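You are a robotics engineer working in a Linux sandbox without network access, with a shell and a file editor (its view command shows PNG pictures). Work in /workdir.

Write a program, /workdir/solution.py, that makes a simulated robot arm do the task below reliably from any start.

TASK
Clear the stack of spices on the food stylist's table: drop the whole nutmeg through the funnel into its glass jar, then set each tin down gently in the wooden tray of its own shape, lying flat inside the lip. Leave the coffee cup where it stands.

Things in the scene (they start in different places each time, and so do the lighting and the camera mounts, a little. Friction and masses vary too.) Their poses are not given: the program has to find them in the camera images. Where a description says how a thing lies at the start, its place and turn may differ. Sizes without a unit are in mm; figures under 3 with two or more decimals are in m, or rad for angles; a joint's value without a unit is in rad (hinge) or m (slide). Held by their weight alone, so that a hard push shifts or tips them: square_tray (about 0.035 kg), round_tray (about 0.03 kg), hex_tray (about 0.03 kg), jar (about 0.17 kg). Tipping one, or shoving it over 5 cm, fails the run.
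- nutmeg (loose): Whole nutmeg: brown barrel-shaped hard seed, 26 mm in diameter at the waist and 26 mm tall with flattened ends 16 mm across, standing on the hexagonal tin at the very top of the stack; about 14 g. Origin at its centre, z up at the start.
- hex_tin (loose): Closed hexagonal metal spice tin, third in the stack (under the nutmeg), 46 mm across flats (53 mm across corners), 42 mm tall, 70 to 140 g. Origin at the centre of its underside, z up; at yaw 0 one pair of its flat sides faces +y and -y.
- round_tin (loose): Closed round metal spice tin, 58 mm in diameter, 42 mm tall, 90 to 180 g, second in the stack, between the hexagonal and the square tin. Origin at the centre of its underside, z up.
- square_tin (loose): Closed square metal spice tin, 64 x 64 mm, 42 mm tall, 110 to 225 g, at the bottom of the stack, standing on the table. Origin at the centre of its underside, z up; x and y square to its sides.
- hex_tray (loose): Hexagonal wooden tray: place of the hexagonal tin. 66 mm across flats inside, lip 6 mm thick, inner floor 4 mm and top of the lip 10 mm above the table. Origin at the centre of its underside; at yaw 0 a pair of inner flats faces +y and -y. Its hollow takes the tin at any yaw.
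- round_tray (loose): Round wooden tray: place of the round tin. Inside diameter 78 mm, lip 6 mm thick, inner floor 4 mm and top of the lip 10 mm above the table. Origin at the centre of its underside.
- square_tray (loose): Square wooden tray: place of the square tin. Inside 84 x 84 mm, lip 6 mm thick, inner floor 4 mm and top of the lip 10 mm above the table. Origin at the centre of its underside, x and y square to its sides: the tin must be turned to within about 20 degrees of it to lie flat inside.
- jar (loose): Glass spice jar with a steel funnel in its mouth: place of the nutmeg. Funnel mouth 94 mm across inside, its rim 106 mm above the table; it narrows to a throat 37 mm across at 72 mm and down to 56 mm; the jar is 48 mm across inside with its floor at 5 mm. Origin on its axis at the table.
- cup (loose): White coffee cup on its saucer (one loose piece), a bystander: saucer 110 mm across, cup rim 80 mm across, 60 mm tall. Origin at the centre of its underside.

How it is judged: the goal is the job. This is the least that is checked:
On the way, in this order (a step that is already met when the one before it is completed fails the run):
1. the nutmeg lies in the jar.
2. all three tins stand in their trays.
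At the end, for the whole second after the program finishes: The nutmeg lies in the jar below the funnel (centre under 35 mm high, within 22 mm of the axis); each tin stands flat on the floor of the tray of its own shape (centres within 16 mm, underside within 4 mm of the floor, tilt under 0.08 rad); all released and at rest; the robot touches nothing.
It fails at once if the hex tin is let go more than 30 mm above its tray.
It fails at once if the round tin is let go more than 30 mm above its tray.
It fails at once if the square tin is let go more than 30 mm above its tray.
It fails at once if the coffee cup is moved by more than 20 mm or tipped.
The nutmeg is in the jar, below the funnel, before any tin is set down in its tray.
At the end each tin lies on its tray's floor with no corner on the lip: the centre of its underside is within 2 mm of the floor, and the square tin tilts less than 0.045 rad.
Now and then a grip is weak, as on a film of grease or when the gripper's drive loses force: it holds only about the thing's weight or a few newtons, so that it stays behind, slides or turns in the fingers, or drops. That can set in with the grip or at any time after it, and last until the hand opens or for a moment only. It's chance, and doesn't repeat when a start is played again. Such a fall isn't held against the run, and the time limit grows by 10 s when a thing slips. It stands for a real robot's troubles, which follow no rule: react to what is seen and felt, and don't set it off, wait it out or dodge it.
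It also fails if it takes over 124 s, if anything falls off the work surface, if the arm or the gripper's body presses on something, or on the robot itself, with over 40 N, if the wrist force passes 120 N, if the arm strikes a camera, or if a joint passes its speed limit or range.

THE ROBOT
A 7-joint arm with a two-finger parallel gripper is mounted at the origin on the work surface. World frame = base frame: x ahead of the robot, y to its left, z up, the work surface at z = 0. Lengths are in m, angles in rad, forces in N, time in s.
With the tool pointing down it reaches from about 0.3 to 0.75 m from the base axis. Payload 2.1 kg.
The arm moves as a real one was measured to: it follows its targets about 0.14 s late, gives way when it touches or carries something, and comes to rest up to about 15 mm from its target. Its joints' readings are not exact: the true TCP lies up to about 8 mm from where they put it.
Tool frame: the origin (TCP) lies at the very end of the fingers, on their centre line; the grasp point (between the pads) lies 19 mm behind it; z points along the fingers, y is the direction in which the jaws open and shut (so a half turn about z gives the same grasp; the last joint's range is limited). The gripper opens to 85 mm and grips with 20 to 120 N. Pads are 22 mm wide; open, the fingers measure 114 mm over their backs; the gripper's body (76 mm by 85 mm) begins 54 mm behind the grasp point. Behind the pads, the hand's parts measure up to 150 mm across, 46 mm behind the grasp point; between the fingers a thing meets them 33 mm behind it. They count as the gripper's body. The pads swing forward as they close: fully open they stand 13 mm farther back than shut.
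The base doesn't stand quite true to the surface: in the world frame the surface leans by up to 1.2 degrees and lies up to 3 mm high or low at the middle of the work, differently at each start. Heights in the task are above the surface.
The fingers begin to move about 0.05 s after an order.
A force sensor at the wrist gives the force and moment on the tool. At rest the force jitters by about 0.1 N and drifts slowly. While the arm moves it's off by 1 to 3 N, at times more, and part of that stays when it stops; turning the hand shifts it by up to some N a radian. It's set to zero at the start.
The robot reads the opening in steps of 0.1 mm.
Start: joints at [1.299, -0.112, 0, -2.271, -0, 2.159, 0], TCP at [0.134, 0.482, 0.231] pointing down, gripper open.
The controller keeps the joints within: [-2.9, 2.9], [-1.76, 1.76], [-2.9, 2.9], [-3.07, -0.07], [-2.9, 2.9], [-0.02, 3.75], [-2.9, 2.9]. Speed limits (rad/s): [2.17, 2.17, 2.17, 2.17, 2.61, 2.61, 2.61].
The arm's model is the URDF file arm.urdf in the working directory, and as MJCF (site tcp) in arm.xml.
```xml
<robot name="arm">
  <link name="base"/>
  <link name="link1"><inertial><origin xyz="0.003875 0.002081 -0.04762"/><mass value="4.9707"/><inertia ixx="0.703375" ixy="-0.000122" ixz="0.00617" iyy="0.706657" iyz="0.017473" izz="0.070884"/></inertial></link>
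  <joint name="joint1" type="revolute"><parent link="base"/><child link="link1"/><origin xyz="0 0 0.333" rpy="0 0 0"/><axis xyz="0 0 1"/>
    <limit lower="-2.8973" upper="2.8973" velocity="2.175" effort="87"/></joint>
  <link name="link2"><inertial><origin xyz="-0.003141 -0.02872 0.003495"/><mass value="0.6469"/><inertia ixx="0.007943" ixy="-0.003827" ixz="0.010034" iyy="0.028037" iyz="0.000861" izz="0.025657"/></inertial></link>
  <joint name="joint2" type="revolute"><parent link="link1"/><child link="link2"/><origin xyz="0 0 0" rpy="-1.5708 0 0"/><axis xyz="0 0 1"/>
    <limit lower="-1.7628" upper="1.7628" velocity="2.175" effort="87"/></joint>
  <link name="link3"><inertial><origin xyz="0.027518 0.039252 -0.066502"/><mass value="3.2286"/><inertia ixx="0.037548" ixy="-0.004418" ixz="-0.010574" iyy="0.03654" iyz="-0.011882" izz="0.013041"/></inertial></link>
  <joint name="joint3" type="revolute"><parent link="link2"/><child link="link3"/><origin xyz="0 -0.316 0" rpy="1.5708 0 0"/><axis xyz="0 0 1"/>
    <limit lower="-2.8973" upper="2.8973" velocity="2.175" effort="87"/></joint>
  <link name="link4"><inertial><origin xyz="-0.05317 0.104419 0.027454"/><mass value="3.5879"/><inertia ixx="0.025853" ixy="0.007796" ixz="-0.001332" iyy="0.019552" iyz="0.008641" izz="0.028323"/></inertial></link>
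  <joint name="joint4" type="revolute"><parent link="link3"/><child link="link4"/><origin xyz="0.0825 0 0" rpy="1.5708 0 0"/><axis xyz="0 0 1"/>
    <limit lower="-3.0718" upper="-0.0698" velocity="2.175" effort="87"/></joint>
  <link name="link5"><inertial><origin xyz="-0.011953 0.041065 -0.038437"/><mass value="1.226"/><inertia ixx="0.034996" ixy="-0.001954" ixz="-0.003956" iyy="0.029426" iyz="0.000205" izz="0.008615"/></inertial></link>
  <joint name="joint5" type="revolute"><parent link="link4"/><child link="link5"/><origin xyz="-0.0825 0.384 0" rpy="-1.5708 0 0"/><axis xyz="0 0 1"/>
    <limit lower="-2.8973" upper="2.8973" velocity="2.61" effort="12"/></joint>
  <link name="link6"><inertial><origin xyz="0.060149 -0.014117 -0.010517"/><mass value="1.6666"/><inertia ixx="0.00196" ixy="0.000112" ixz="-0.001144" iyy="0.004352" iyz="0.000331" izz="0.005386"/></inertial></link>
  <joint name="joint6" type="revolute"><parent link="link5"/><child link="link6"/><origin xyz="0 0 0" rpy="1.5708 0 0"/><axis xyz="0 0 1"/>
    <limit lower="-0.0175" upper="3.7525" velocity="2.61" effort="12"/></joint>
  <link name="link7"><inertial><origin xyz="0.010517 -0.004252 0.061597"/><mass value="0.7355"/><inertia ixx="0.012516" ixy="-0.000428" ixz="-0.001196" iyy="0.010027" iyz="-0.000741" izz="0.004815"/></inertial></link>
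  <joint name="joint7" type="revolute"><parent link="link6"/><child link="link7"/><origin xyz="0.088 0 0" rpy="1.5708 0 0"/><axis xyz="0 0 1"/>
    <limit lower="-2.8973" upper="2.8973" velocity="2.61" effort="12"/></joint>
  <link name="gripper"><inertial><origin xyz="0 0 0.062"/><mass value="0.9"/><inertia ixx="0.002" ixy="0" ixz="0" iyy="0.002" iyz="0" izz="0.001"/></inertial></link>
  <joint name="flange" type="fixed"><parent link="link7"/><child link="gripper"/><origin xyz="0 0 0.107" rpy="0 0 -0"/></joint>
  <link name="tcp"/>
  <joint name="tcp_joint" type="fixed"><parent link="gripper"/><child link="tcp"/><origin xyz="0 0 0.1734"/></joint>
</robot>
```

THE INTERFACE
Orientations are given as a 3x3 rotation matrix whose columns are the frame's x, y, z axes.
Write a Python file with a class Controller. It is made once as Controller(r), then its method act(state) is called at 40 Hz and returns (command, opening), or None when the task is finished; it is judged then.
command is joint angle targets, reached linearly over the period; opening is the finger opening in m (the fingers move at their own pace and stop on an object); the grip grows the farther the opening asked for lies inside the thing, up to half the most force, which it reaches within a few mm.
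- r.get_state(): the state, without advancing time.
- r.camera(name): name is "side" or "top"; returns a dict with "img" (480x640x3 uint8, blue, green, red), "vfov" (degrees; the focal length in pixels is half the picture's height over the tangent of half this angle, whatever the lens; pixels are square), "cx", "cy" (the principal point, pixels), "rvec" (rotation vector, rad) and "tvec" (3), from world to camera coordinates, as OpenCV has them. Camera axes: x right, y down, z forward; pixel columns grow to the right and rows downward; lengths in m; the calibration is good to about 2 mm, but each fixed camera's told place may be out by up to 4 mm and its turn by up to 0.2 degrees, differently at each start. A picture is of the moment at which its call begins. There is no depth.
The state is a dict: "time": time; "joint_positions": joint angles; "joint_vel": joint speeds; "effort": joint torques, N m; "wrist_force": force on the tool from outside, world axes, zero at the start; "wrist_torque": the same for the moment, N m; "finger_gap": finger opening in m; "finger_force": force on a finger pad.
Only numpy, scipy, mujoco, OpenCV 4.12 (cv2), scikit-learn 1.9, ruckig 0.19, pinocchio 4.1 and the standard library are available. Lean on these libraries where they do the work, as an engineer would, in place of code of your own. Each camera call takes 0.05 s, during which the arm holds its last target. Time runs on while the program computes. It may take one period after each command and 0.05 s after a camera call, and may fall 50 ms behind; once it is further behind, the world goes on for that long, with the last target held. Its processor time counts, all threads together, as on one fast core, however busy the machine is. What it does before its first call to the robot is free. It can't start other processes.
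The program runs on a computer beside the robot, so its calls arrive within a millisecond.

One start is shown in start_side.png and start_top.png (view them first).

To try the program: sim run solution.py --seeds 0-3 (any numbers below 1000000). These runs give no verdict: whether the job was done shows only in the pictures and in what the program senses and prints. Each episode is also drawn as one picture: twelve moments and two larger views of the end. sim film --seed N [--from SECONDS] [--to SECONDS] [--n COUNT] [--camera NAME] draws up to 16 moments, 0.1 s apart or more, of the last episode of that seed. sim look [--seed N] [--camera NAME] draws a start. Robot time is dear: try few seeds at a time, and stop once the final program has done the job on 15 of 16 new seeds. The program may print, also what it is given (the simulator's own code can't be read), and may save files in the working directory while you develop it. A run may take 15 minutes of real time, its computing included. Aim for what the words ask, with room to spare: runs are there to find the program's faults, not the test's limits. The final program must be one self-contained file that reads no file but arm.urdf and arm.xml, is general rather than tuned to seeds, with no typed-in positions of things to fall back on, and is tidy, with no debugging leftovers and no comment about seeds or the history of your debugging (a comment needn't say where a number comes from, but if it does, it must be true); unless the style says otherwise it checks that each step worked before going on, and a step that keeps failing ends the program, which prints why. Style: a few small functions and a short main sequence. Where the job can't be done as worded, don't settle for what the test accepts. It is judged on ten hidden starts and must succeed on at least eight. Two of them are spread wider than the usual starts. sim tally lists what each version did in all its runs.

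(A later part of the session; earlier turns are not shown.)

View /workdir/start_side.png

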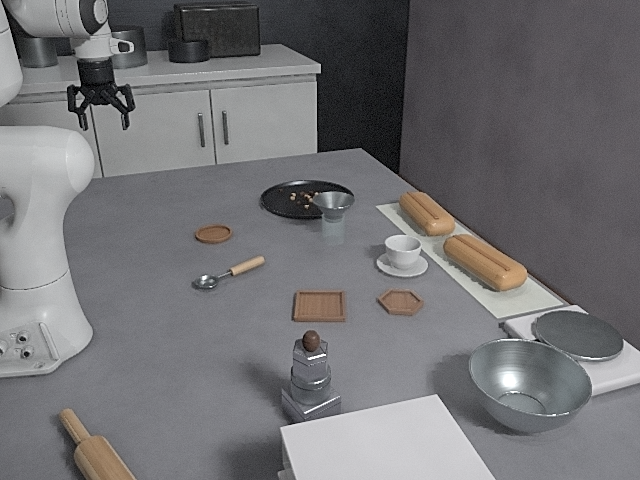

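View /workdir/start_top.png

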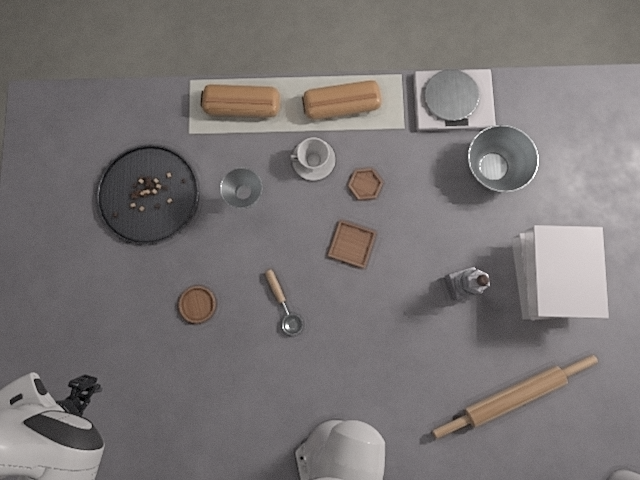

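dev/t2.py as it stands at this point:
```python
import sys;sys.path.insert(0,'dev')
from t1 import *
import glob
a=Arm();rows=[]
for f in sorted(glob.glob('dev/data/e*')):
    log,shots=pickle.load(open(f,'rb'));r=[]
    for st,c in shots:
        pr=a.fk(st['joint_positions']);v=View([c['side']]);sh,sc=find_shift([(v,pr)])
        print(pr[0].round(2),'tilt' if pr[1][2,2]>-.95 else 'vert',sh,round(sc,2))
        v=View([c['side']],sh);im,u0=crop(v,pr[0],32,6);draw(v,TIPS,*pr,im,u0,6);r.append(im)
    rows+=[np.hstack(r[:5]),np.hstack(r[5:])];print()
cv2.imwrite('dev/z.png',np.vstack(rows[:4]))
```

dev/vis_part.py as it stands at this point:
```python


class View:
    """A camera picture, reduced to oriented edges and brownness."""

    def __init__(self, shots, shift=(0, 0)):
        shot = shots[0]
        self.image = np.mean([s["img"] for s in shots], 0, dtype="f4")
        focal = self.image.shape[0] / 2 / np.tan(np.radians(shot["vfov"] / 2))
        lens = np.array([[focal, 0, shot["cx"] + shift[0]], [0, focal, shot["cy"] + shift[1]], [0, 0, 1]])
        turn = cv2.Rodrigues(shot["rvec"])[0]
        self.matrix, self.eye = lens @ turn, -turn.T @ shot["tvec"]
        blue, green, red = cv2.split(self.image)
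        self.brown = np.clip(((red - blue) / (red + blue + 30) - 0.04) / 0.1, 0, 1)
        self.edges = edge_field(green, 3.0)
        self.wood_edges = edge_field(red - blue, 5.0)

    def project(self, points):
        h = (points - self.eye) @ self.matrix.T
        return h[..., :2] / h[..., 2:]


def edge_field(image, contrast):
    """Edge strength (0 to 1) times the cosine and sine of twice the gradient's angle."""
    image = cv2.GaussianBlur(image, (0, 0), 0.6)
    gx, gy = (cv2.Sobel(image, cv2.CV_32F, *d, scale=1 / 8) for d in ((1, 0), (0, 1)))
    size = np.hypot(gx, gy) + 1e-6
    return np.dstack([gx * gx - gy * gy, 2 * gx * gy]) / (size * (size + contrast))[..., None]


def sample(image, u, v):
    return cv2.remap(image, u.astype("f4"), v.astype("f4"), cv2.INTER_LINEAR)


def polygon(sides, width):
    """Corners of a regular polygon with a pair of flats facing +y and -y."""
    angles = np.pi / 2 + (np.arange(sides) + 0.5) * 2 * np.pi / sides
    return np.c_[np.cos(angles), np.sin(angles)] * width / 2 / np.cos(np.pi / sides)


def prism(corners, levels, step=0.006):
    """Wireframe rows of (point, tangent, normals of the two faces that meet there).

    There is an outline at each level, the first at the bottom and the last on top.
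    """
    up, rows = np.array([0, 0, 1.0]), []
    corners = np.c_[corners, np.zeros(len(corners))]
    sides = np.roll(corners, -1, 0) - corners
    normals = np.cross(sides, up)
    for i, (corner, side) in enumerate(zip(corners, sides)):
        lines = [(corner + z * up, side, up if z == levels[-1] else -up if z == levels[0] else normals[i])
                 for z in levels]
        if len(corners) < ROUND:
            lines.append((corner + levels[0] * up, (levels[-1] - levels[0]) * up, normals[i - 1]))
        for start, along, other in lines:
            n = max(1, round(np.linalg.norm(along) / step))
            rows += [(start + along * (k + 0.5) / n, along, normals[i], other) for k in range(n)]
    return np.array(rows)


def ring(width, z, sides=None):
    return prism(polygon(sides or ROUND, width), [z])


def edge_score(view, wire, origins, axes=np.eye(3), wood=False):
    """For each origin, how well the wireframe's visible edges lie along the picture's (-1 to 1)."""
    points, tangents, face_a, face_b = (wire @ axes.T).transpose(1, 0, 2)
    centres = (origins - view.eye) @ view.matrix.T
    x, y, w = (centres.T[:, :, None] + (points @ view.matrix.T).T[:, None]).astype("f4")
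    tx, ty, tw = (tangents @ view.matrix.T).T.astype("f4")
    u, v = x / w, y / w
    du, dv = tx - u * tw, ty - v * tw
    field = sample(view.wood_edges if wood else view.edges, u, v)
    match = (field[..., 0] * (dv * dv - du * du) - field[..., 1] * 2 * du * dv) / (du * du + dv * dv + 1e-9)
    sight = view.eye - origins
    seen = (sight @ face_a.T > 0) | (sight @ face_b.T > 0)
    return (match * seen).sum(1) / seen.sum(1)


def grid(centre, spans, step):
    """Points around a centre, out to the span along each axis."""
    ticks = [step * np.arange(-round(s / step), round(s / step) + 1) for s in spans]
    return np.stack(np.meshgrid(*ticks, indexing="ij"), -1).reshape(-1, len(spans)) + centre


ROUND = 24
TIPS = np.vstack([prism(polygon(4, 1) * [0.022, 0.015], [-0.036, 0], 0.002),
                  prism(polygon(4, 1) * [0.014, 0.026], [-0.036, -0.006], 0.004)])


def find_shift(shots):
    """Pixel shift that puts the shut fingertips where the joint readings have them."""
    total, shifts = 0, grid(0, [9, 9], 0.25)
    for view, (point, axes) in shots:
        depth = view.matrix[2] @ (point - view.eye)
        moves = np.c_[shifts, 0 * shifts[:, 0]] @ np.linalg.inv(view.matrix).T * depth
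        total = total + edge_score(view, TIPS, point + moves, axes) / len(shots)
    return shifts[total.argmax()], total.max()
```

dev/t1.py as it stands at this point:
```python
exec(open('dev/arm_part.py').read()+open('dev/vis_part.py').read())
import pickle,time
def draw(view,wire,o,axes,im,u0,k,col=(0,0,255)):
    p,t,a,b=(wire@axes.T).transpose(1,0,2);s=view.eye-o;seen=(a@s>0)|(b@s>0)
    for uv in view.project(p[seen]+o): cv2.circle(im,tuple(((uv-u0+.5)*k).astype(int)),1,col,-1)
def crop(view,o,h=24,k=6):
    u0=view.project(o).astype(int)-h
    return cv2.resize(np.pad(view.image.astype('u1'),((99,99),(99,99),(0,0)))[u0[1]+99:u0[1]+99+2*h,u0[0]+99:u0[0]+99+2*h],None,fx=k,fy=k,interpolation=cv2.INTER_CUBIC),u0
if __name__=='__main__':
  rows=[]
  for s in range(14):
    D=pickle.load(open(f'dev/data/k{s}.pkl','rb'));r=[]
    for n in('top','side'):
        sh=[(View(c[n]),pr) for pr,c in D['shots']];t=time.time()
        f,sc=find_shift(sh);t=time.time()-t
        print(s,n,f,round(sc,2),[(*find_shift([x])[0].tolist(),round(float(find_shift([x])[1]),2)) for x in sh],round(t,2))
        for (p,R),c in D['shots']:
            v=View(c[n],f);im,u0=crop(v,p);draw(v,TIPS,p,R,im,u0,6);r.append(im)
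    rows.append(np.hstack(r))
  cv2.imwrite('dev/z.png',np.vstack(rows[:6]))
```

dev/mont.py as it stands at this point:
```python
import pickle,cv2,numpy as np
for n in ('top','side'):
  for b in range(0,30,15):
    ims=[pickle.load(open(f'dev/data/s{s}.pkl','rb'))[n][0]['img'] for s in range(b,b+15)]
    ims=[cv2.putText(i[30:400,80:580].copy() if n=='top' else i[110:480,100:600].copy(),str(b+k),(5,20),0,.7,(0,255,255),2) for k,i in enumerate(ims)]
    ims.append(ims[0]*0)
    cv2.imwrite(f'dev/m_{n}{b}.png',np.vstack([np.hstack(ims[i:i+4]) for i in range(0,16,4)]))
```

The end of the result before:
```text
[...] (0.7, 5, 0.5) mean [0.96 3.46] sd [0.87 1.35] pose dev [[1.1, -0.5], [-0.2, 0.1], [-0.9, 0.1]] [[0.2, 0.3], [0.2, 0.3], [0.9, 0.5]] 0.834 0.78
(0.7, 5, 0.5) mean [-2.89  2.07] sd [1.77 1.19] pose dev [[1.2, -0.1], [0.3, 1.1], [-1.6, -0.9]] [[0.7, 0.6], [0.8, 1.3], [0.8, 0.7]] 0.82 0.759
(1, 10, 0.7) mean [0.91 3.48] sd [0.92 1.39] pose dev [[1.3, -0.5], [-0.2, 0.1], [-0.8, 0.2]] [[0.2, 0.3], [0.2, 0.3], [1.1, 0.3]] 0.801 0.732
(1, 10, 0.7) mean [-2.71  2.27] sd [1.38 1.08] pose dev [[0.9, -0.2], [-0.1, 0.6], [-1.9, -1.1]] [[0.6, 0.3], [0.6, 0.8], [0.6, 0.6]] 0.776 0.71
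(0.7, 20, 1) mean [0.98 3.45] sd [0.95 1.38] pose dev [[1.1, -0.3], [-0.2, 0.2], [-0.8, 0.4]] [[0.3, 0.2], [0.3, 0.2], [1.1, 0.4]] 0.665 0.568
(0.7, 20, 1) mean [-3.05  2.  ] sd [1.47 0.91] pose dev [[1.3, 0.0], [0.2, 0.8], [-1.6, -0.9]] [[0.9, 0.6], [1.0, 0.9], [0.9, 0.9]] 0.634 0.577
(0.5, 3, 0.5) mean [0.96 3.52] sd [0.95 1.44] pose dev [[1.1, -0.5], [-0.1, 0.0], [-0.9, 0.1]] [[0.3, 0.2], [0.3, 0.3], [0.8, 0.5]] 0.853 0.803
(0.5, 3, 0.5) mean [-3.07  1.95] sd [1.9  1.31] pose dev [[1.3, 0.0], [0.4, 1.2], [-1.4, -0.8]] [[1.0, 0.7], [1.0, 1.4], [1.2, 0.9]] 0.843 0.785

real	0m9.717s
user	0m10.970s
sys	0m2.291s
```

```bash
cd /workdir; cat > dev/t4.py <<'E'
import sys;sys.path.insert(0,'dev')
src=open('dev/t3.py').read().split('def ev(')[0];exec(src)
import glob
from scipy.optimize import least_squares
np.set_printoptions(precision=2,suppress=True,linewidth=150)
a=Arm();x=np.array([.0065,.008,.0125,.004]);obs=[]
def qof(pr):
    p,R=pr;az=np.arctan2(p[1],p[0]);q=np.array([az,0,0,-2.7,0,3.5,0])
    for _ in range(5):q=a.ik([az,np.hypot(*p[:2]),p[2],0,np.arccos(-R[2,2])],q)
    return q
for i,sh in enumerate(data):
    for v,pr in sh:
        s=shifts[tipmap(v,pr,x,(1,10,.7)).argmax()] if i%2==0 else find_shift([(v,pr)])[0]
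        obs.append((i,v,qof(pr),s))
for k,f in enumerate(sorted(glob.glob('dev/data/e*'))):
    for st,c in pickle.load(open(f,'rb'))[1]:
        q=st['joint_positions'];v=View([c['side']]);obs.append((28+k,v,q,find_shift([(v,a.fk(q))])[0]))
def G(q):
    a.data.qpos[:]=q;mujoco.mj_forward(a.model,a.data);return a.data.qfrc_bias.copy()
def true(q,p): return a.fk(q+p[:7]*1e-3-G(q)*p[7]*1e-4*np.array([1,1,1,1,p[8],p[8],p[8]]))[0]
def res(p,w):
    r=[v.project(true(q,p))-v.project(a.fk(q)[0])+p[9+2*i:11+2*i]-s for i,v,q,s in obs]
    return np.r_[np.ravel(r)/.5,p[9:]/1.3,p[:7]/w,p[7]/3,(p[8]-1)/3]
for w in(.01,2,8):
    r=least_squares(res,np.r_[np.zeros(8),1,np.zeros(62)],args=(w,),loss='soft_l1');print(w,r.cost,r.x[:9])
    for pose in[(0,.58,.21,0,.85),(0,.4,.03,0,0),(0,.55,.03,0,0),(0,.7,.03,0,0),(0,.55,.15,0,0)]:
        q=np.array([0,0,0,-2.3,0,2.5,0])
        for _ in range(5):q=a.ik(pose,q)
        print('  ',pose,(true(q,r.x)-a.fk(q)[0])*1e3)
E
time python dev/t4.py
```

```text
0.01 155.0745315640683 [-0.   -0.   -0.   -0.    0.   -0.    0.    1.8  24.11]
   (0, 0.58, 0.21, 0, 0.85) [-3.59  0.23 -7.75]
   (0, 0.4, 0.03, 0, 0) [-5.98 -0.02 -3.44]
   (0, 0.55, 0.03, 0, 0) [-6.87 -0.15 -5.68]
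   (0, 0.7, 0.03, 0, 0) [-7.58 -0.42 -8.67]
   (0, 0.55, 0.15, 0, 0) [-5.98 -0.34 -5.77]
2 126.33498484503608 [ -1.01  -1.56  -1.7  -10.91   2.42  -0.05   0.     0.31   1.19]
   (0, 0.58, 0.21, 0, 0.85) [-4.96 -2.03 -5.22]
   (0, 0.4, 0.03, 0, 0) [-6.78 -1.06 -3.03]
   (0, 0.55, 0.03, 0, 0) [-6.43 -1.44 -3.84]
   (0, 0.7, 0.03, 0, 0) [-5.61 -1.59 -4.88]
   (0, 0.55, 0.15, 0, 0) [-5.57 -1.17 -4.59]
8 119.98110417024495 [  2.17  -4.67  -4.37 -12.54   5.39   1.63  -0.     0.64   1.36]
   (0, 0.58, 0.21, 0, 0.85) [-5.46 -2.34 -4.56]
   (0, 0.4, 0.03, 0, 0) [-6.95 -0.88 -2.61]
   (0, 0.55, 0.03, 0, 0) [-6.68 -1.17 -3.47]
   (0, 0.7, 0.03, 0, 0) [-5.86 -0.89 -4.7 ]
   (0, 0.55, 0.15, 0, 0) [-5.89 -0.53 -4.34]

real	0m22.655s
user	0m51.897s
sys	0m4.022s
```

```bash
cd /workdir; cat > dev/vis_part.py <<'E'


class View:
    """A camera picture, reduced to oriented edges and brownness."""

    def __init__(self, shots, shift=(0, 0)):
        shot = shots[0]
        self.image = np.mean([s["img"] for s in shots], 0, dtype="f4")
        focal = self.image.shape[0] / 2 / np.tan(np.radians(shot["vfov"] / 2))
        lens = np.array([[focal, 0, shot["cx"] + shift[0]], [0, focal, shot["cy"] + shift[1]], [0, 0, 1]])
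        turn = cv2.Rodrigues(shot["rvec"])[0]
        self.matrix, self.eye = lens @ turn, -turn.T @ shot["tvec"]
        table = np.median(self.sample(self.image, WORKSPACE[None, ::20])[0], 0)
        blue, self.grey, red = cv2.split(self.image * (120 / table))
        self.brown = np.clip(((red - blue) / (red + blue + 30) - 0.04) / 0.12, 0, 1)
        self.edges, self.colour_edges = edge_field(self.grey, 4.0), edge_field(red - blue, 6.0)

    def project(self, points):
        h = (points - self.eye) @ self.matrix.T
        return h[..., :2] / h[..., 2:]

    def sample(self, image, points):
        return cv2.remap(image, self.project(points).astype("f4"), None, cv2.INTER_LINEAR)


def edge_field(image, contrast):
    """Edge strength (0 to 1) times the cosine and sine of twice the gradient's angle."""
    image = cv2.GaussianBlur(image, (0, 0), 0.6)
    gx, gy = (cv2.Sobel(image, cv2.CV_32F, *d, scale=1 / 8) for d in ((1, 0), (0, 1)))
    size = np.hypot(gx, gy) + 1e-6
    return np.dstack([gx * gx - gy * gy, 2 * gx * gy]) / (size * (size + contrast))[..., None]


def grid(centre, spans, step):
    """Points around a centre, out to the span along each axis."""
    ticks = [step * np.arange(-round(s / step), round(s / step) + 1) for s in spans]
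    return np.stack(np.meshgrid(*ticks, indexing="ij"), -1).reshape(-1, len(spans)) + centre


def polygon(sides, width, z=0.0):
    """Corners of a regular polygon with a pair of flats facing +y and -y."""
    angles = np.pi / 2 + (np.arange(sides) + 0.5) * 2 * np.pi / sides
    radius = width / 2 / np.cos(np.pi / sides)
    return np.c_[radius * np.cos(angles), radius * np.sin(angles), np.full(sides, z)]


def prism(sides, width, *levels):
    """Wireframe as rows of (point, tangent, the normals of the two faces that meet there).

    It has an outline at each level, from the bottom up, and upright edges between them.
    """
    corners, rows = polygon(sides, width), []
    edges = np.roll(corners, -1, 0) - corners
    normals = np.cross(edges, UP)
    for i, (corner, edge) in enumerate(zip(corners, edges)):
        lines = [(corner + z * UP, edge, UP if z == levels[-1] else -UP if z == levels[0] else normals[i])
                 for z in levels]
        if sides < ROUND and len(levels) > 1:
            lines.append((corner + levels[0] * UP, (levels[-1] - levels[0]) * UP, normals[i - 1]))
        for start, along, other in lines:
            n = max(1, round(np.linalg.norm(along) / 0.008))
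            rows += [(start + along * (k + 0.5) / n, along, normals[i], other) for k in range(n)]
    return np.array(rows)


def edge_score(view, wire, origins, axes, colour=False):
    """For each origin, how well the wireframe's visible edges lie along the picture's (-1 to 1)."""
    points, tangents, face_a, face_b = (wire @ axes.T).transpose(1, 0, 2)
    centres = ((origins - view.eye) @ view.matrix.T).astype("f4")
    x, y, w = centres.T[:, :, None] + (points @ view.matrix.T).T[:, None].astype("f4")
    tx, ty, tw = (tangents @ view.matrix.T).T.astype("f4")
    u, v = x / w, y / w
    du, dv = tx - u * tw, ty - v * tw
    field = cv2.remap(view.colour_edges if colour else view.edges, u, v, cv2.INTER_LINEAR)
    match = (field[..., 0] * (dv * dv - du * du) - field[..., 1] * 2 * du * dv) / (du * du + dv * dv + 1e-9)
    sight = view.eye - origins
    seen = (sight @ face_a.T > 0) | (sight @ face_b.T > 0)
    return (match * seen).sum(1) / seen.sum(1)


def brown_score(view, width, origins, axes=np.eye(3)):
    """For each origin, how well a brown disc of this width stands out there (up to 1)."""
    mean = lambda ring: view.sample(view.brown, origins[:, None] + ring @ axes.T).mean(1)
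    return mean(np.vstack([polygon(10, 0.75 * width), polygon(4, 0.25 * width)])) - mean(polygon(16, 1.35 * width))


def search(score, origins, yaws=(0.0,), lift=0.004, tries=3):
    """Best pose for score(origins, yaw): the few best of those given, each refined nearby."""
    coarse = np.array([score(origins, yaw) for yaw in yaws])
    found = []
    for _ in range(tries):
        i, j = np.unravel_index(coarse.argmax(), coarse.shape)
        point, yaw, turn = origins[j], yaws[i], (yaws[-1] - yaws[0]) / len(yaws)
        coarse[max(i - 1, 0):i + 2, np.linalg.norm(origins - point, axis=1) < 0.008] = -1
        for spans, step in (([0.004, 0.004, lift], 0.002), ([0.0014, 0.0014, min(lift, 0.0014)], 0.0007)):
            near, turn = grid(point, spans, step), turn / 2
            turns = np.unique(yaw + turn * np.array([-1, 0, 1]))
            fine = np.array([score(near, t) for t in turns])
            i, j = np.unravel_index(fine.argmax(), fine.shape)
            point, yaw = near[j], turns[i]
        found.append(Pose(point, yaw, fine.max()))
    return max(found, key=lambda pose: pose.score)


def wire_fit(views, wire, colour=False):
    return lambda origins, yaw: np.mean([edge_score(v, wire, origins, rot("z", yaw), colour) for v in views], 0)


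def turns_of(sides):
    """Yaws to try for a regular polygon."""
    return (0.0,) if sides == ROUND else np.arange(0, 2 * np.pi / sides - 0.01, np.pi / 18)


def find_shift(shots):
    """Pixel shift that puts the outline of the shut fingertips where the arm has them."""
    shifts, total = grid(0, [9, 9], 0.25), 0
    for view, (point, axes) in shots:
        pixels = view.project(FINGERTIPS @ axes.T + point)
        hull = cv2.convexHull(pixels.astype("f4"), returnPoints=False)[:, 0]
        for a, b in zip(hull, np.roll(hull, -1)):
            if FINGERTIPS[[a, b], 2].max() > FINGERTIPS[:, 2].min():
                along = pixels[b] - pixels[a]
                length, share = np.linalg.norm(along), np.arange(0.05, 1, 0.1)[:, None]
                line, normal = pixels[a] + share * along + shifts[:, None], along[::-1] * [1, -1] / length
                outer, inner = (cv2.remap(view.grey, (line + n).astype("f4"), None, cv2.INTER_LINEAR)
                                for n in (normal, -normal))
                contrast = (outer - inner) / (abs(outer - inner) + 10)
                total = total + length * np.maximum(contrast, -0.7 * contrast).mean(1)
    return shifts[total.argmax()]


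def nutmeg_fit(views):
    def score(origins, _):
        total = 0
        for view in views:
            facing = Rotation.align_vectors([view.matrix[2]], [-UP])[0].as_matrix()
            total += brown_score(view, 0.026, origins, facing) + edge_score(view, NUTMEG, origins, facing) / 2
        return total / len(views)
    return score


def find_trays(views):
    """Each tray's pose: the brown patches of a tray's size are matched to the three outlines."""
    top, spots = views[0], []
    fill = brown_score(top, 0.088, WORKSPACE + 0.008 * UP)
    while fill.max() > 0.55 and len(spots) < 6:
        spots.append(WORKSPACE[fill.argmax()])
        fill[np.linalg.norm(WORKSPACE - spots[-1], axis=1) < 0.07] = 0
    fits = [[search(wire_fit([top], tin.tray, True), grid(spot, [0.009, 0.009, 0], 0.003), turns_of(tin.sides), 0, 1)
             for spot in spots] for tin in TINS]
    _, match = linear_sum_assignment([[-fit.score for fit in row] for row in fits])
    return [row[j] for row, j in zip(fits, match)]


Pose = namedtuple("Pose", "point yaw score")
Tin = namedtuple("Tin", "name sides width wire tray")
UP = np.array([0, 0, 1.0])
ROUND = 24
TINS = [Tin(name, sides, width, prism(sides, width, 0, 0.031, 0.041), prism(sides, width + 0.032, 0.007))
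        for name, sides, width in (("hex", 6, 0.046), ("round", ROUND, 0.058), ("square", 4, 0.064))]
NUTMEG = prism(ROUND, 0.026, 0)
FUNNEL = np.vstack([prism(ROUND, 0.096, 0.106), prism(12, 0.037, 0.072)])
CUP = np.vstack([prism(ROUND, 0.08, 0.06), prism(ROUND, 0.11, 0.01)])
FINGERTIPS = np.array([*product((-0.011, 0.011), (-0.0065, 0.0065), (0, -0.03)),
                       *product((-0.008, 0.008), (-0.0125, 0.0125), (-0.004, -0.03))])
WORKSPACE = np.array([p for p in grid([0.52, 0, 0], [0.28, 0.46, 0], 0.004) if 0.3 < np.hypot(*p[:2]) < 0.8])
E
cat > dev/t1.py <<'E'
from collections import namedtuple
from itertools import product
from scipy.optimize import linear_sum_assignment
exec(open('dev/arm_part.py').read()+open('dev/vis_part.py').read())
import pickle,time,os
np.set_printoptions(precision=1,suppress=True,linewidth=170)
def draw(view,wire,o,axes,im,u0,k,col=(0,0,255)):
    p,t,a,b=(wire@axes.T).transpose(1,0,2);s=view.eye-o;seen=(a@s>0)|(b@s>0)
    for uv in view.project(p[seen]+o): cv2.circle(im,tuple(((uv-u0+.5)*k).astype(int)),1,col,-1)
def crop(view,o,h=24,k=6):
    u0=view.project(o).astype(int)-h
    return cv2.resize(np.pad(view.image.astype('u1'),((99,99),(99,99),(0,0)))[u0[1]+99:u0[1]+99+2*h,u0[0]+99:u0[0]+99+2*h],None,fx=k,fy=k,interpolation=cv2.INTER_CUBIC),u0
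def load(s):
    if not os.path.exists(f'dev/data/k{s}.pkl'):
        D=pickle.load(open(f'dev/data/s{s}.pkl','rb'));return [View(D[n]) for n in('top','side')]
    D=pickle.load(open(f'dev/data/k{s}.pkl','rb'))
    fix=lambda p,R:(p+rot('z',np.arctan2(p[1],p[0]))@[-.006,-.0015,-.004],R)
    sh={n:find_shift([(View(c[n]),fix(*pr)) for pr,c in D['shots']]) for n in('top','side')}
    print('shift',*sh.values())
    return [View(D[n],sh[n]) for n in('top','side')]
if __name__=='__main__':
  rows=[]
  f=lambda p:f'{p.point*1e3} {np.degrees(p.yaw):.0f} {p.score:.2f}'
  for s in range(30):
    V=load(s);t=time.process_time();r=[]
    tr=find_trays(V);t1=time.process_time()
    tr2=[search(wire_fit(V,tin.tray,True),grid(p.point,[.004,.004,.01],.002),(p.yaw,),tries=1) for p,tin in zip(tr,TINS)]
    W=WORKSPACE
    jar=search(wire_fit(V,FUNNEL),W,lift=.01,tries=6);cup=search(wire_fit(V,CUP),W,lift=.01);t2=time.process_time()
    nut=search(nutmeg_fit(V),W+.139*UP,lift=.012);t3=time.process_time()
    tins=[search(wire_fit(V,tin.wire),grid(nut.point-(.055+.042*k)*UP,[.009,.009,0],.003),turns_of(tin.sides),lift=.002) for k,tin in enumerate(TINS)]
    print(s,'trays',*[f(p)+f' ({q.score:.2f})' for p,q in zip(tr2,tr)],'\n  jar',f(jar),'cup',f(cup),'nut',f(nut._replace(point=nut.point-.139*UP)),'\n  ',*[f(p._replace(point=p.point-nut.point+(.055+.042*k)*UP)) for k,p in enumerate(tins)],np.diff([t,t1,t2,t3,time.process_time()]))
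    for v in V:
        im,u0=crop(v,tins[1].point+.03*UP,44,4)
        for p,tin in zip(tins,TINS):draw(v,tin.wire,p.point,rot('z',p.yaw),im,u0,4)
        cv2.circle(im,tuple(((v.project(nut.point)-u0+.5)*4).astype(int)),2,(0,255,0),-1);r.append(im)
    im=V[0].image.astype('u1')
    for w,p in [(FUNNEL,jar),(CUP,cup)]+[(t.tray,p) for t,p in zip(TINS,tr2)]:draw(V[0],w,p.point,rot('z',p.yaw),im,0,1,(0,0,255) if w is FUNNEL else (0,255,0))
    r.append(cv2.resize(im[90:400,130:520],(300,352),interpolation=cv2.INTER_AREA))
    rows.append(np.hstack(r))
  for b in range(3):cv2.imwrite(f'dev/z{b}.png',np.vstack([np.hstack(rows[i:i+2]) for i in range(b*10,b*10+10,2)]))
E
OMP_NUM_THREADS=1 python dev/t1.py
```

View /workdir/dev/z0.png

```text
shift [-0.2 -1.5] [0.8 0. ]
0 trays [693.  114.    4.7] 40 0.47 (0.57) [463.7  63.    0.6] 0 0.58 (0.61) [ 535.  -175.7   -1.3] 12 0.54 (0.57) 
  jar [ 365.4 -247.3   -2.7] 0 0.61 cup [680.  -35.3  -0.7] 0 0.68 nut [532.  195.3   2. ] 0 1.07 
   [-0.7 -3.   3.4] 50 0.44 [ 5.3 -6.3 -2.7] 0 0.34 [ 0.  -7.4  3.4] 10 0.45 [0.2 0.8 0.3 0.1]
shift [-2.5  1.8] [1.  0.8]
1 trays [668.  220.7  -5.4] -2 0.49 (0.52) [ 508.4 -161.7   -2.7] 0 0.61 (0.61) [ 634.6 -242.7   -3.3] 84 0.53 (0.55) 
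  jar [394.7 216.7  -0.7] 0 0.46 cup [702.  -29.3  -6. ] 0 0.72 nut [521.3  90.   -0.7] 0 0.61 
   [-0.7 -2.7  0. ] 38 0.31 [-2.3 -4.6 -2.7] 0 0.37 [-6. -3.  0.] 10 0.47 [0.2 0.8 0.2 0.1]
shift [ 0. -2.] [ 0.2 -2. ]
2 trays [ 423.4 -185.    -6. ] 8 0.56 (0.59) [ 597.  -128.7   -4.6] 0 0.61 (0.63) [389.7 196.3  -4. ] 64 0.53 (0.56) 
  jar [566.7  22.7  -2.7] 0 0.48 cup [715.3 -36.7  -2.6] 0 0.71 nut [626.7 214.7  -2. ] 0 0.94 
   [-1.4  3.   2.7] 24 0.43 [-1.3 10.3  3.4] 0 0.29 [-1.6  7.4  3.4] 50 0.25 [0.1 0.6 0.2 0.1]
shift [ 1.5 -0.2] [1.8 1.8]
3 trays [397.3 364.6  -5.3] 26 0.48 (0.52) [ 367.3 -339.4   -4. ] 0 0.42 (0.51) [513.    6.7  -4. ] 70 0.50 (0.52) 
  jar [636.7 145.4   1.3] 0 0.55 cup [652.7 -19.3  -0.7] 0 0.64 nut [ 639.3 -268.     0.7] 0 1.12 
   [-1.  -3.3 -1.4] 50 0.41 [-0.4 -1.7 -3.4] 0 0.31 [-1.3  2.7 -0.7] 74 0.33 [0.1 0.5 0.2 0.1]
shift [0.8 2. ] [-1.  -0.2]
4 trays [498.   78.3   0.7] 52 0.52 (0.56) [ 626.3 -204.     0. ] 0 0.60 (0.62) [545.3 257.6  -1.3] 70 0.52 (0.54) 
  jar [ 454. -250.    0.] 0 0.61 cup [560.7 -64.    0. ] 0 0.55 nut [702.  56.   0.] 0 0.92 
   [2.4 0.7 1.3] 0 0.39 [ 3.7  4.7 -1.4] 0 0.30 [ 1.3 -1.7  0. ] 24 0.44 [0.1 0.8 0.2 0.1]
shift [0.5 1. ] [-0.2 -2.2]
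5 trays [422.7 363.4  -1.3] 20 0.49 (0.54) [475.  -53.3  -4.7] 0 0.39 (0.56) [682.3 209.3  -2.7] 64 0.50 (0.52) 
  jar [592.  -81.4  -5.3] 0 0.48 cup [719.3  15.4  -6.7] 0 0.60 nut [ 410.  -170.7   -7.3] 0 1.04 
   [3.  2.3 0.7] 40 0.40 [ 5.4  3.7 -2. ] 0 0.41 [5.3 9.  0. ] 50 0.40 [0.1 0.5 0.2 0.1]
shift [0.8 1. ] [ 0. -2.]
6 trays [660.  -96.7  -2.6] 16 0.53 (0.54) [468.  310.6   2. ] 0 0.38 (0.56) [608.3 165.7  -4. ] 80 0.52 (0.52) 
  jar [461.3 112.7   0. ] 0 0.56 cup [709.3  26.7  -4. ] 0 0.69 nut [ 508.7 -164.    -0.7] 0 0.70 
   [ 1.7 -1.7  2.7] 54 0.31 [-2.  -1.3 -2.7] 0 0.36 [-1.7  1.7 -3.4] 62 0.36 [0.1 0.6 0.2 0.1]
shift [0.8 1. ] [-2.  -1.2]
7 trays [ 443.3 -301.1   -3.3] 2 0.54 (0.54) [518.4 240.3  -0.7] 0 0.38 (0.55) [ 591.7 -194.6   -3.4] 18 0.49 (0.54) 
  jar [654.  211.3   2. ] 0 0.54 cup [668.6  21.3   0. ] 0 0.68 nut [440.   40.7  -3.4] 0 1.26 
   [ 0.6 -4.   3.4] 14 0.34 [-1. -2.  0.] 0 0.35 [ 2.3 -3.   2.7] 8 0.46 [0.1 0.5 0.2 0.1]
shift [2.  0.2] [0.5 1.2]
8 trays [ 524.3 -117.4   -4. ] -4 0.44 (0.57) [387. 356.  -4.] 0 0.55 (0.58) [434.   -0.7  -4.7] 82 0.53 (0.55) 
  jar [707.4 108.7  -4.7] 0 0.50 cup [658.7 -24.   -4.7] 0 0.71 nut [ 430.  -267.3   -2.7] 0 1.13 
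   [0.  1.7 1.4] 38 0.40 [-0.6 -2.   3.4] 0 0.36 [-1.3  5.   0. ] 38 0.41 [0.1 0.5 0.2 0.1]
shift [-0.2 -2. ] [-2.  -0.2]
9 trays [458.7 306.4  -4. ] 16 0.49 (0.52) [ 544.4 -103.2   -2.7] 0 0.57 (0.58) [699.3  85.   -3.3] 24 0.44 (0.51) 
  jar [ 402.7 -205.3   -1.4] 0 0.57 cup [680.  -66.7  -4. ] 0 0.72 nut [428.7 -84.7  -1.4] 0 1.09 
   [0.  0.  3.4] 40 0.41 [0.7 0.  0. ] 0 0.32 [ 3.  -0.7  0.7] 12 0.26 [0.1 0.8 0.2 0.1]
shift [1.  0.5] [ 0.5 -2. ]
10 trays [ 523.  -361.3    0. ] 24 0.41 (0.57) [579.7 -29.    0.7] 0 0.45 (0.59) [416.4 287.3   2. ] 20 0.48 (0.52) 
  jar [660.  144.   -0.7] 0 0.47 cup [ 700.7 -115.3   -4.7] 0 0.62 nut [ 542.  -217.3    0.7] 0 0.71 
   [-2.3  1.7  0.6] 10 0.32 [ 0.3  2.7 -2.7] 0 0.33 [ 2.7  6.4 -3.4] 67 0.38 [0.1 0.5 0.2 0.1]
shift [0.5 2.2] [ 0.5 -2.2]
11 trays [557.6 251.  -10. ] 16 0.46 (0.53) [ 357.7 -230.3   -4.7] 0 0.57 (0.59) [ 682.4 -122.6   -4.7] 70 0.51 (0.54) 
  jar [444. 116.  -8.] 0 0.44 cup [531.3 -86.   -5.3] 0 0.65 nut [592.7 106.   -2.7] 0 0.71 
   [ 3.  -3.  -0.7] 12 0.33 [-1.4 -6.4  2.7] 0 0.32 [ 0.3 -0.7 -0.6] -7 0.43 [0.1 0.6 0.2 0.1]
shift [-0.2  0.2] [-3.5 -1.2]
12 trays [663.3 145.4  -2. ] -2 0.52 (0.55) [ 657.4 -166.6    2.6] 0 0.51 (0.51) [412.7 326.   -6. ] 68 0.47 (0.50) 
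  jar [ 550.  -173.3    1.3] 0 0.55 cup [708.  -12.    2.7] 0 0.60 nut [448.   90.7  -4. ] 0 0.86 
   [4.3 3.6 3.4] 20 0.43 [ 5.   1.3 -2. ] 0 0.39 [6.7 1.3 0.6] 78 0.43 [0.1 0.6 0.2 0.1]
shift [ 0.  -1.2] [-0.8 -1. ]
13 trays [ 696.7 -168.    -6. ] 54 0.51 (0.53) [351.  283.3   1.4] 0 0.56 (0.56) [503.3 170.4  -2. ] 62 0.35 (0.49) 
  jar [430.7  24.    0. ] 0 0.47 cup [696.6 -20.7  -5.3] 0 0.61 nut [ 561.3 -197.4   -3.3] 0 0.99 
   [ 1.4 -1.  -0.7] -6 0.36 [-3.3 -5.7  3.4] 0 0.35 [-3.6  2.   1.4] 42 0.40 [0.1 0.5 0.2 0.1]
14 trays [453.3 258.6  -8. ] 0 0.49 (0.51) [602.   93.7  -5.3] 0 0.55 (0.55) [ 396.4 -271.    -2. ] 12 0.51 (0.51) 
  jar [634.  195.3  -5.3] 0 0.55 cup [698.7 -38.   -2. ] 0 0.62 nut [ 568.7 -262.     2. ] 0 0.85 
   [ 3.6 -0.7  1.3] 32 0.35 [ -0.7 -13.    2. ] 0 0.37 [ 3.7 -6.  -0.7] 24 0.40 [0.1 0.7 0.2 0.1]
15 trays [424. 398.  -2.] 22 0.49 (0.51) [ 660.3 -211.    -8.7] 0 0.57 (0.57) [ 516.  -294.7   -8.6] 80 0.54 (0.53) 
  jar [673.3 217.3  -2.6] 0 0.46 cup [656. -22.  -6.] 0 0.71 nut [434.7 128.7  -4.7] 0 1.04 
   [2.  2.3 2. ] 14 0.34 [2.3 2.3 2. ] 0 0.41 [0.7 2.  3.4] 56 0.46 [0.1 0.5 0.2 0.1]
16 trays [ 659.7 -246.7    8.7] 28 0.55 (0.58) [473.7 238.3   1.3] 0 0.46 (0.61) [ 380.9 -296.     9.3] 20 0.52 (0.57) 
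  jar [644.7 214.    2. ] 0 0.44 cup [669.3  18.    4. ] 0 0.71 nut [472.7  58.7   4.6] 0 1.14 
   [1.7 0.7 2. ] 34 0.39 [ 0.  -5.3  3.4] 0 0.34 [ 0. -1.  2.] 18 0.42 [0.1 0.5 0.2 0.1]
17 trays [577.3 139.3   0.7] 34 0.36 (0.48) [ 549.  -246.7   -4.7] 0 0.50 (0.51) [ 389.4 -276.    -4. ] 6 0.47 (0.48) 
  jar [512.  274.    3.3] 0 0.48 cup [654.7 -10.6   0.6] 0 0.66 nut [500.   36.6   2. ] 0 0.66 
   [-4.4  2.3  0.7] 46 0.35 [-6.  -3.7  1.4] 0 0.31 [-3.6  3.7 -0.7] 82 0.32 [0.1 0.5 0.2 0.1]
18 trays [525.3  65.6   6.7] 32 0.54 (0.57) [635.  219.7  10. ] 0 0.58 (0.60) [ 565.  -155.3    5.3] 4 0.55 (0.57) 
  jar [ 690.  -144.6    7.3] 0 0.53 cup [718.6 -33.3   8. ] 0 0.50 nut [421.3 248.    6.7] 0 1.01 
   [ 1.7 -2.4  2. ] 32 0.38 [ 3.7 -5.   1.3] 0 0.37 [6.4 0.3 2.7] 63 0.44 [0.1 0.8 0.2 0.1]
19 trays [ 668.7 -244.     0. ] 8 0.54 (0.60) [442.3 322.3   2. ] 0 0.59 (0.60) [479.7 -95.7  -2.7] 2 0.56 (0.58) 
  jar [635.3 105.4   2. ] 0 0.49 cup [676.   -5.3   0. ] 0 0.71 nut [ 500.  -285.3   -4.7] 0 1.16 
   [4.  0.7 0.6] 38 0.43 [2.3 1.3 1.4] 0 0.34 [3.  2.3 0. ] 68 0.48 [0.1 0.5 0.2 0.1]
20 trays [603.  116.   -2.7] 18 0.52 (0.54) [ 608.  -158.3   -4. ] 0 0.29 (0.54) [359.7 242.6  -8. ] 28 0.50 (0.53) 
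  jar [ 555.3 -263.3    2. ] 0 0.56 cup [700.   -7.3   1.3] 0 0.68 nut [ 414.7 -117.3    0. ] 0 0.88 
   [-2.3 -1.3  2. ] 26 0.36 [-2.   1.3 -1.3] 0 0.41 [ 1.7 -1.6  1.4] 74 0.44 [0.1 0.5 0.2 0.1]
21 trays [688.7  85.4 -10. ] 12 0.50 (0.52) [445.  102.   -5.3] 0 0.57 (0.57) [520.3 221.7  -8. ] 68 0.50 (0.51) 
  jar [ 414.  -246.7   -1.3] 0 0.61 cup [705.3 -54.  -10. ] 0 0.50 nut [ 690.7 -202.    -4.7] 0 0.73 
   [-3.   3.7 -2.7] 0 0.27 [-4.3  0.4 -3.4] 0 0.31 [-8.  -1.3 -0.7] 36 0.39 [0.1 0.5 0.2 0.1]
22 trays [ 600.6 -144.7    2.7] 18 0.54 (0.57) [ 370.3 -333.4    6.7] 0 0.47 (0.61) [444.3 254.3   0. ] 20 0.49 (0.53) 
  jar [636. 274.  -2.] 0 0.55 cup [703.3   2.   -1.3] 0 0.71 nut [508.7  97.3   2. ] 0 0.67 
   [ 1.3 -2.4  0. ] 46 0.34 [-1.3 -6.3 -2.7] 0 0.36 [-0.7 -2.6 -3.4] 87 0.45 [0.1 0.5 0.2 0.1]
23 trays [548.7 218.6   8.7] 54 0.32 (0.54) [ 368.7 -242.4    4. ] 0 0.57 (0.57) [645.   89.6   0. ] 74 0.49 (0.53) 
  jar [494.7   9.3   0.7] 0 0.52 cup [710.6 -51.4   2.7] 0 0.45 nut [ 635.3 -213.3    6. ] 0 0.98 
   [-0.7  1.6 -0.7] 34 0.37 [-0.3  2.7 -2. ] 0 0.37 [ 0.   2.  -2.7] 30 0.41 [0.1 0.5 0.2 0.1]
24 trays [ 389.3 -188.7  -11.3] 6 0.55 (0.57) [502.3 -60.7  -8.7] 0 0.58 (0.59) [681.7 229.3  -1.3] 66 0.54 (0.56) 
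  jar [672.7 -61.3  -6.7] 0 0.47 cup [586.7  72.   -6. ] 0 0.67 nut [553.3 189.3  -5.3] 0 1.02 
   [-0.7  2.3  2. ] 18 0.42 [-2.3  6.7 -2.7] 0 0.33 [-4.7  6.   2. ] -2 0.37 [0.1 0.8 0.2 0.1]
25 trays [ 431.  -297.3    7.4] 2 0.54 (0.54) [562.  -99.3   3.3] 0 0.55 (0.57) [502.   74.    5.4] 16 0.49 (0.52) 
  jar [645.3  88.    2. ] 0 0.46 cup [ 688.7 -121.3    1.3] 0 0.62 nut [544. 276.   2.] 0 0.82 
   [ 3.   2.7 -2. ] -2 0.29 [8.3 4.7 2. ] 0 0.30 [ 6.7  7.4 -1.4] 70 0.33 [0.1 0.5 0.2 0.1]
26 trays [ 532.7 -194.     0. ] 46 0.42 (0.52) [366.  208.   -3.4] 0 0.58 (0.58) [428.3  55.6  -3.3] 70 0.54 (0.54) 
  jar [ 544.  -322.7   -1.4] 0 0.53 cup [705.3 -22.   -1.3] 0 0.65 nut [589.4 178.7  -3.4] 0 0.68 
   [ 3.7 -0.6  3.4] 8 0.42 [ 0.7 -1.7 -1.3] 0 0.32 [6. 1. 0.] 46 0.40 [0.1 0.5 0.2 0.1]
27 trays [470.6 330.6   4. ] 52 0.50 (0.57) [ 434.3 -238.    -2.7] 0 0.58 (0.62) [560.  189.6   4.7] 72 0.47 (0.54) 
  jar [582.7  -7.3   2. ] 0 0.44 cup [708.  -8.   6.] 0 0.48 nut [ 554.  -241.3   -1.3] 0 0.83 
   [ 2.   3.7 -1.3] 44 0.38 [-2.6  2.4 -3.4] 0 0.31 [-9.3  0.7  1.3] 4 0.29 [0.1 0.8 0.2 0.1]
28 trays [464.6 -28.    0. ] 52 0.52 (0.54) [615.4 -64.   -4.7] 0 0.37 (0.63) [390.  173.7  -2.7] 26 0.52 (0.56) 
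  jar [ 540.  -176.6   -0.7] 0 0.54 cup [697.3  43.3   1.4] 0 0.69 nut [644.  170.7  -0.7] 0 1.02 
   [5.  4.3 3.4] 38 0.39 [ 2.   3.3 -0.6] 0 0.25 [4.  4.6 1.3] 62 0.39 [0.1 0.5 0.2 0.1]
29 trays [ 383.3 -333.3    8. ] 42 0.41 (0.55) [ 570.3 -117.     0.7] 0 0.59 (0.61) [541.  266.7  -6.7] 82 0.48 (0.50) 
  jar [440.  293.4  -6. ] 0 0.45 cup [680.    4.   -1.3] 0 0.72 nut [572.7  95.3  -3.3] 0 0.77 
   [-0.7 -1.7  2.7] 34 0.37 [-3.  -5.3  0.6] 0 0.30 [-0.6 -6.  -0.7] 68 0.40 [0.1 0.5 0.2 0.1]
```

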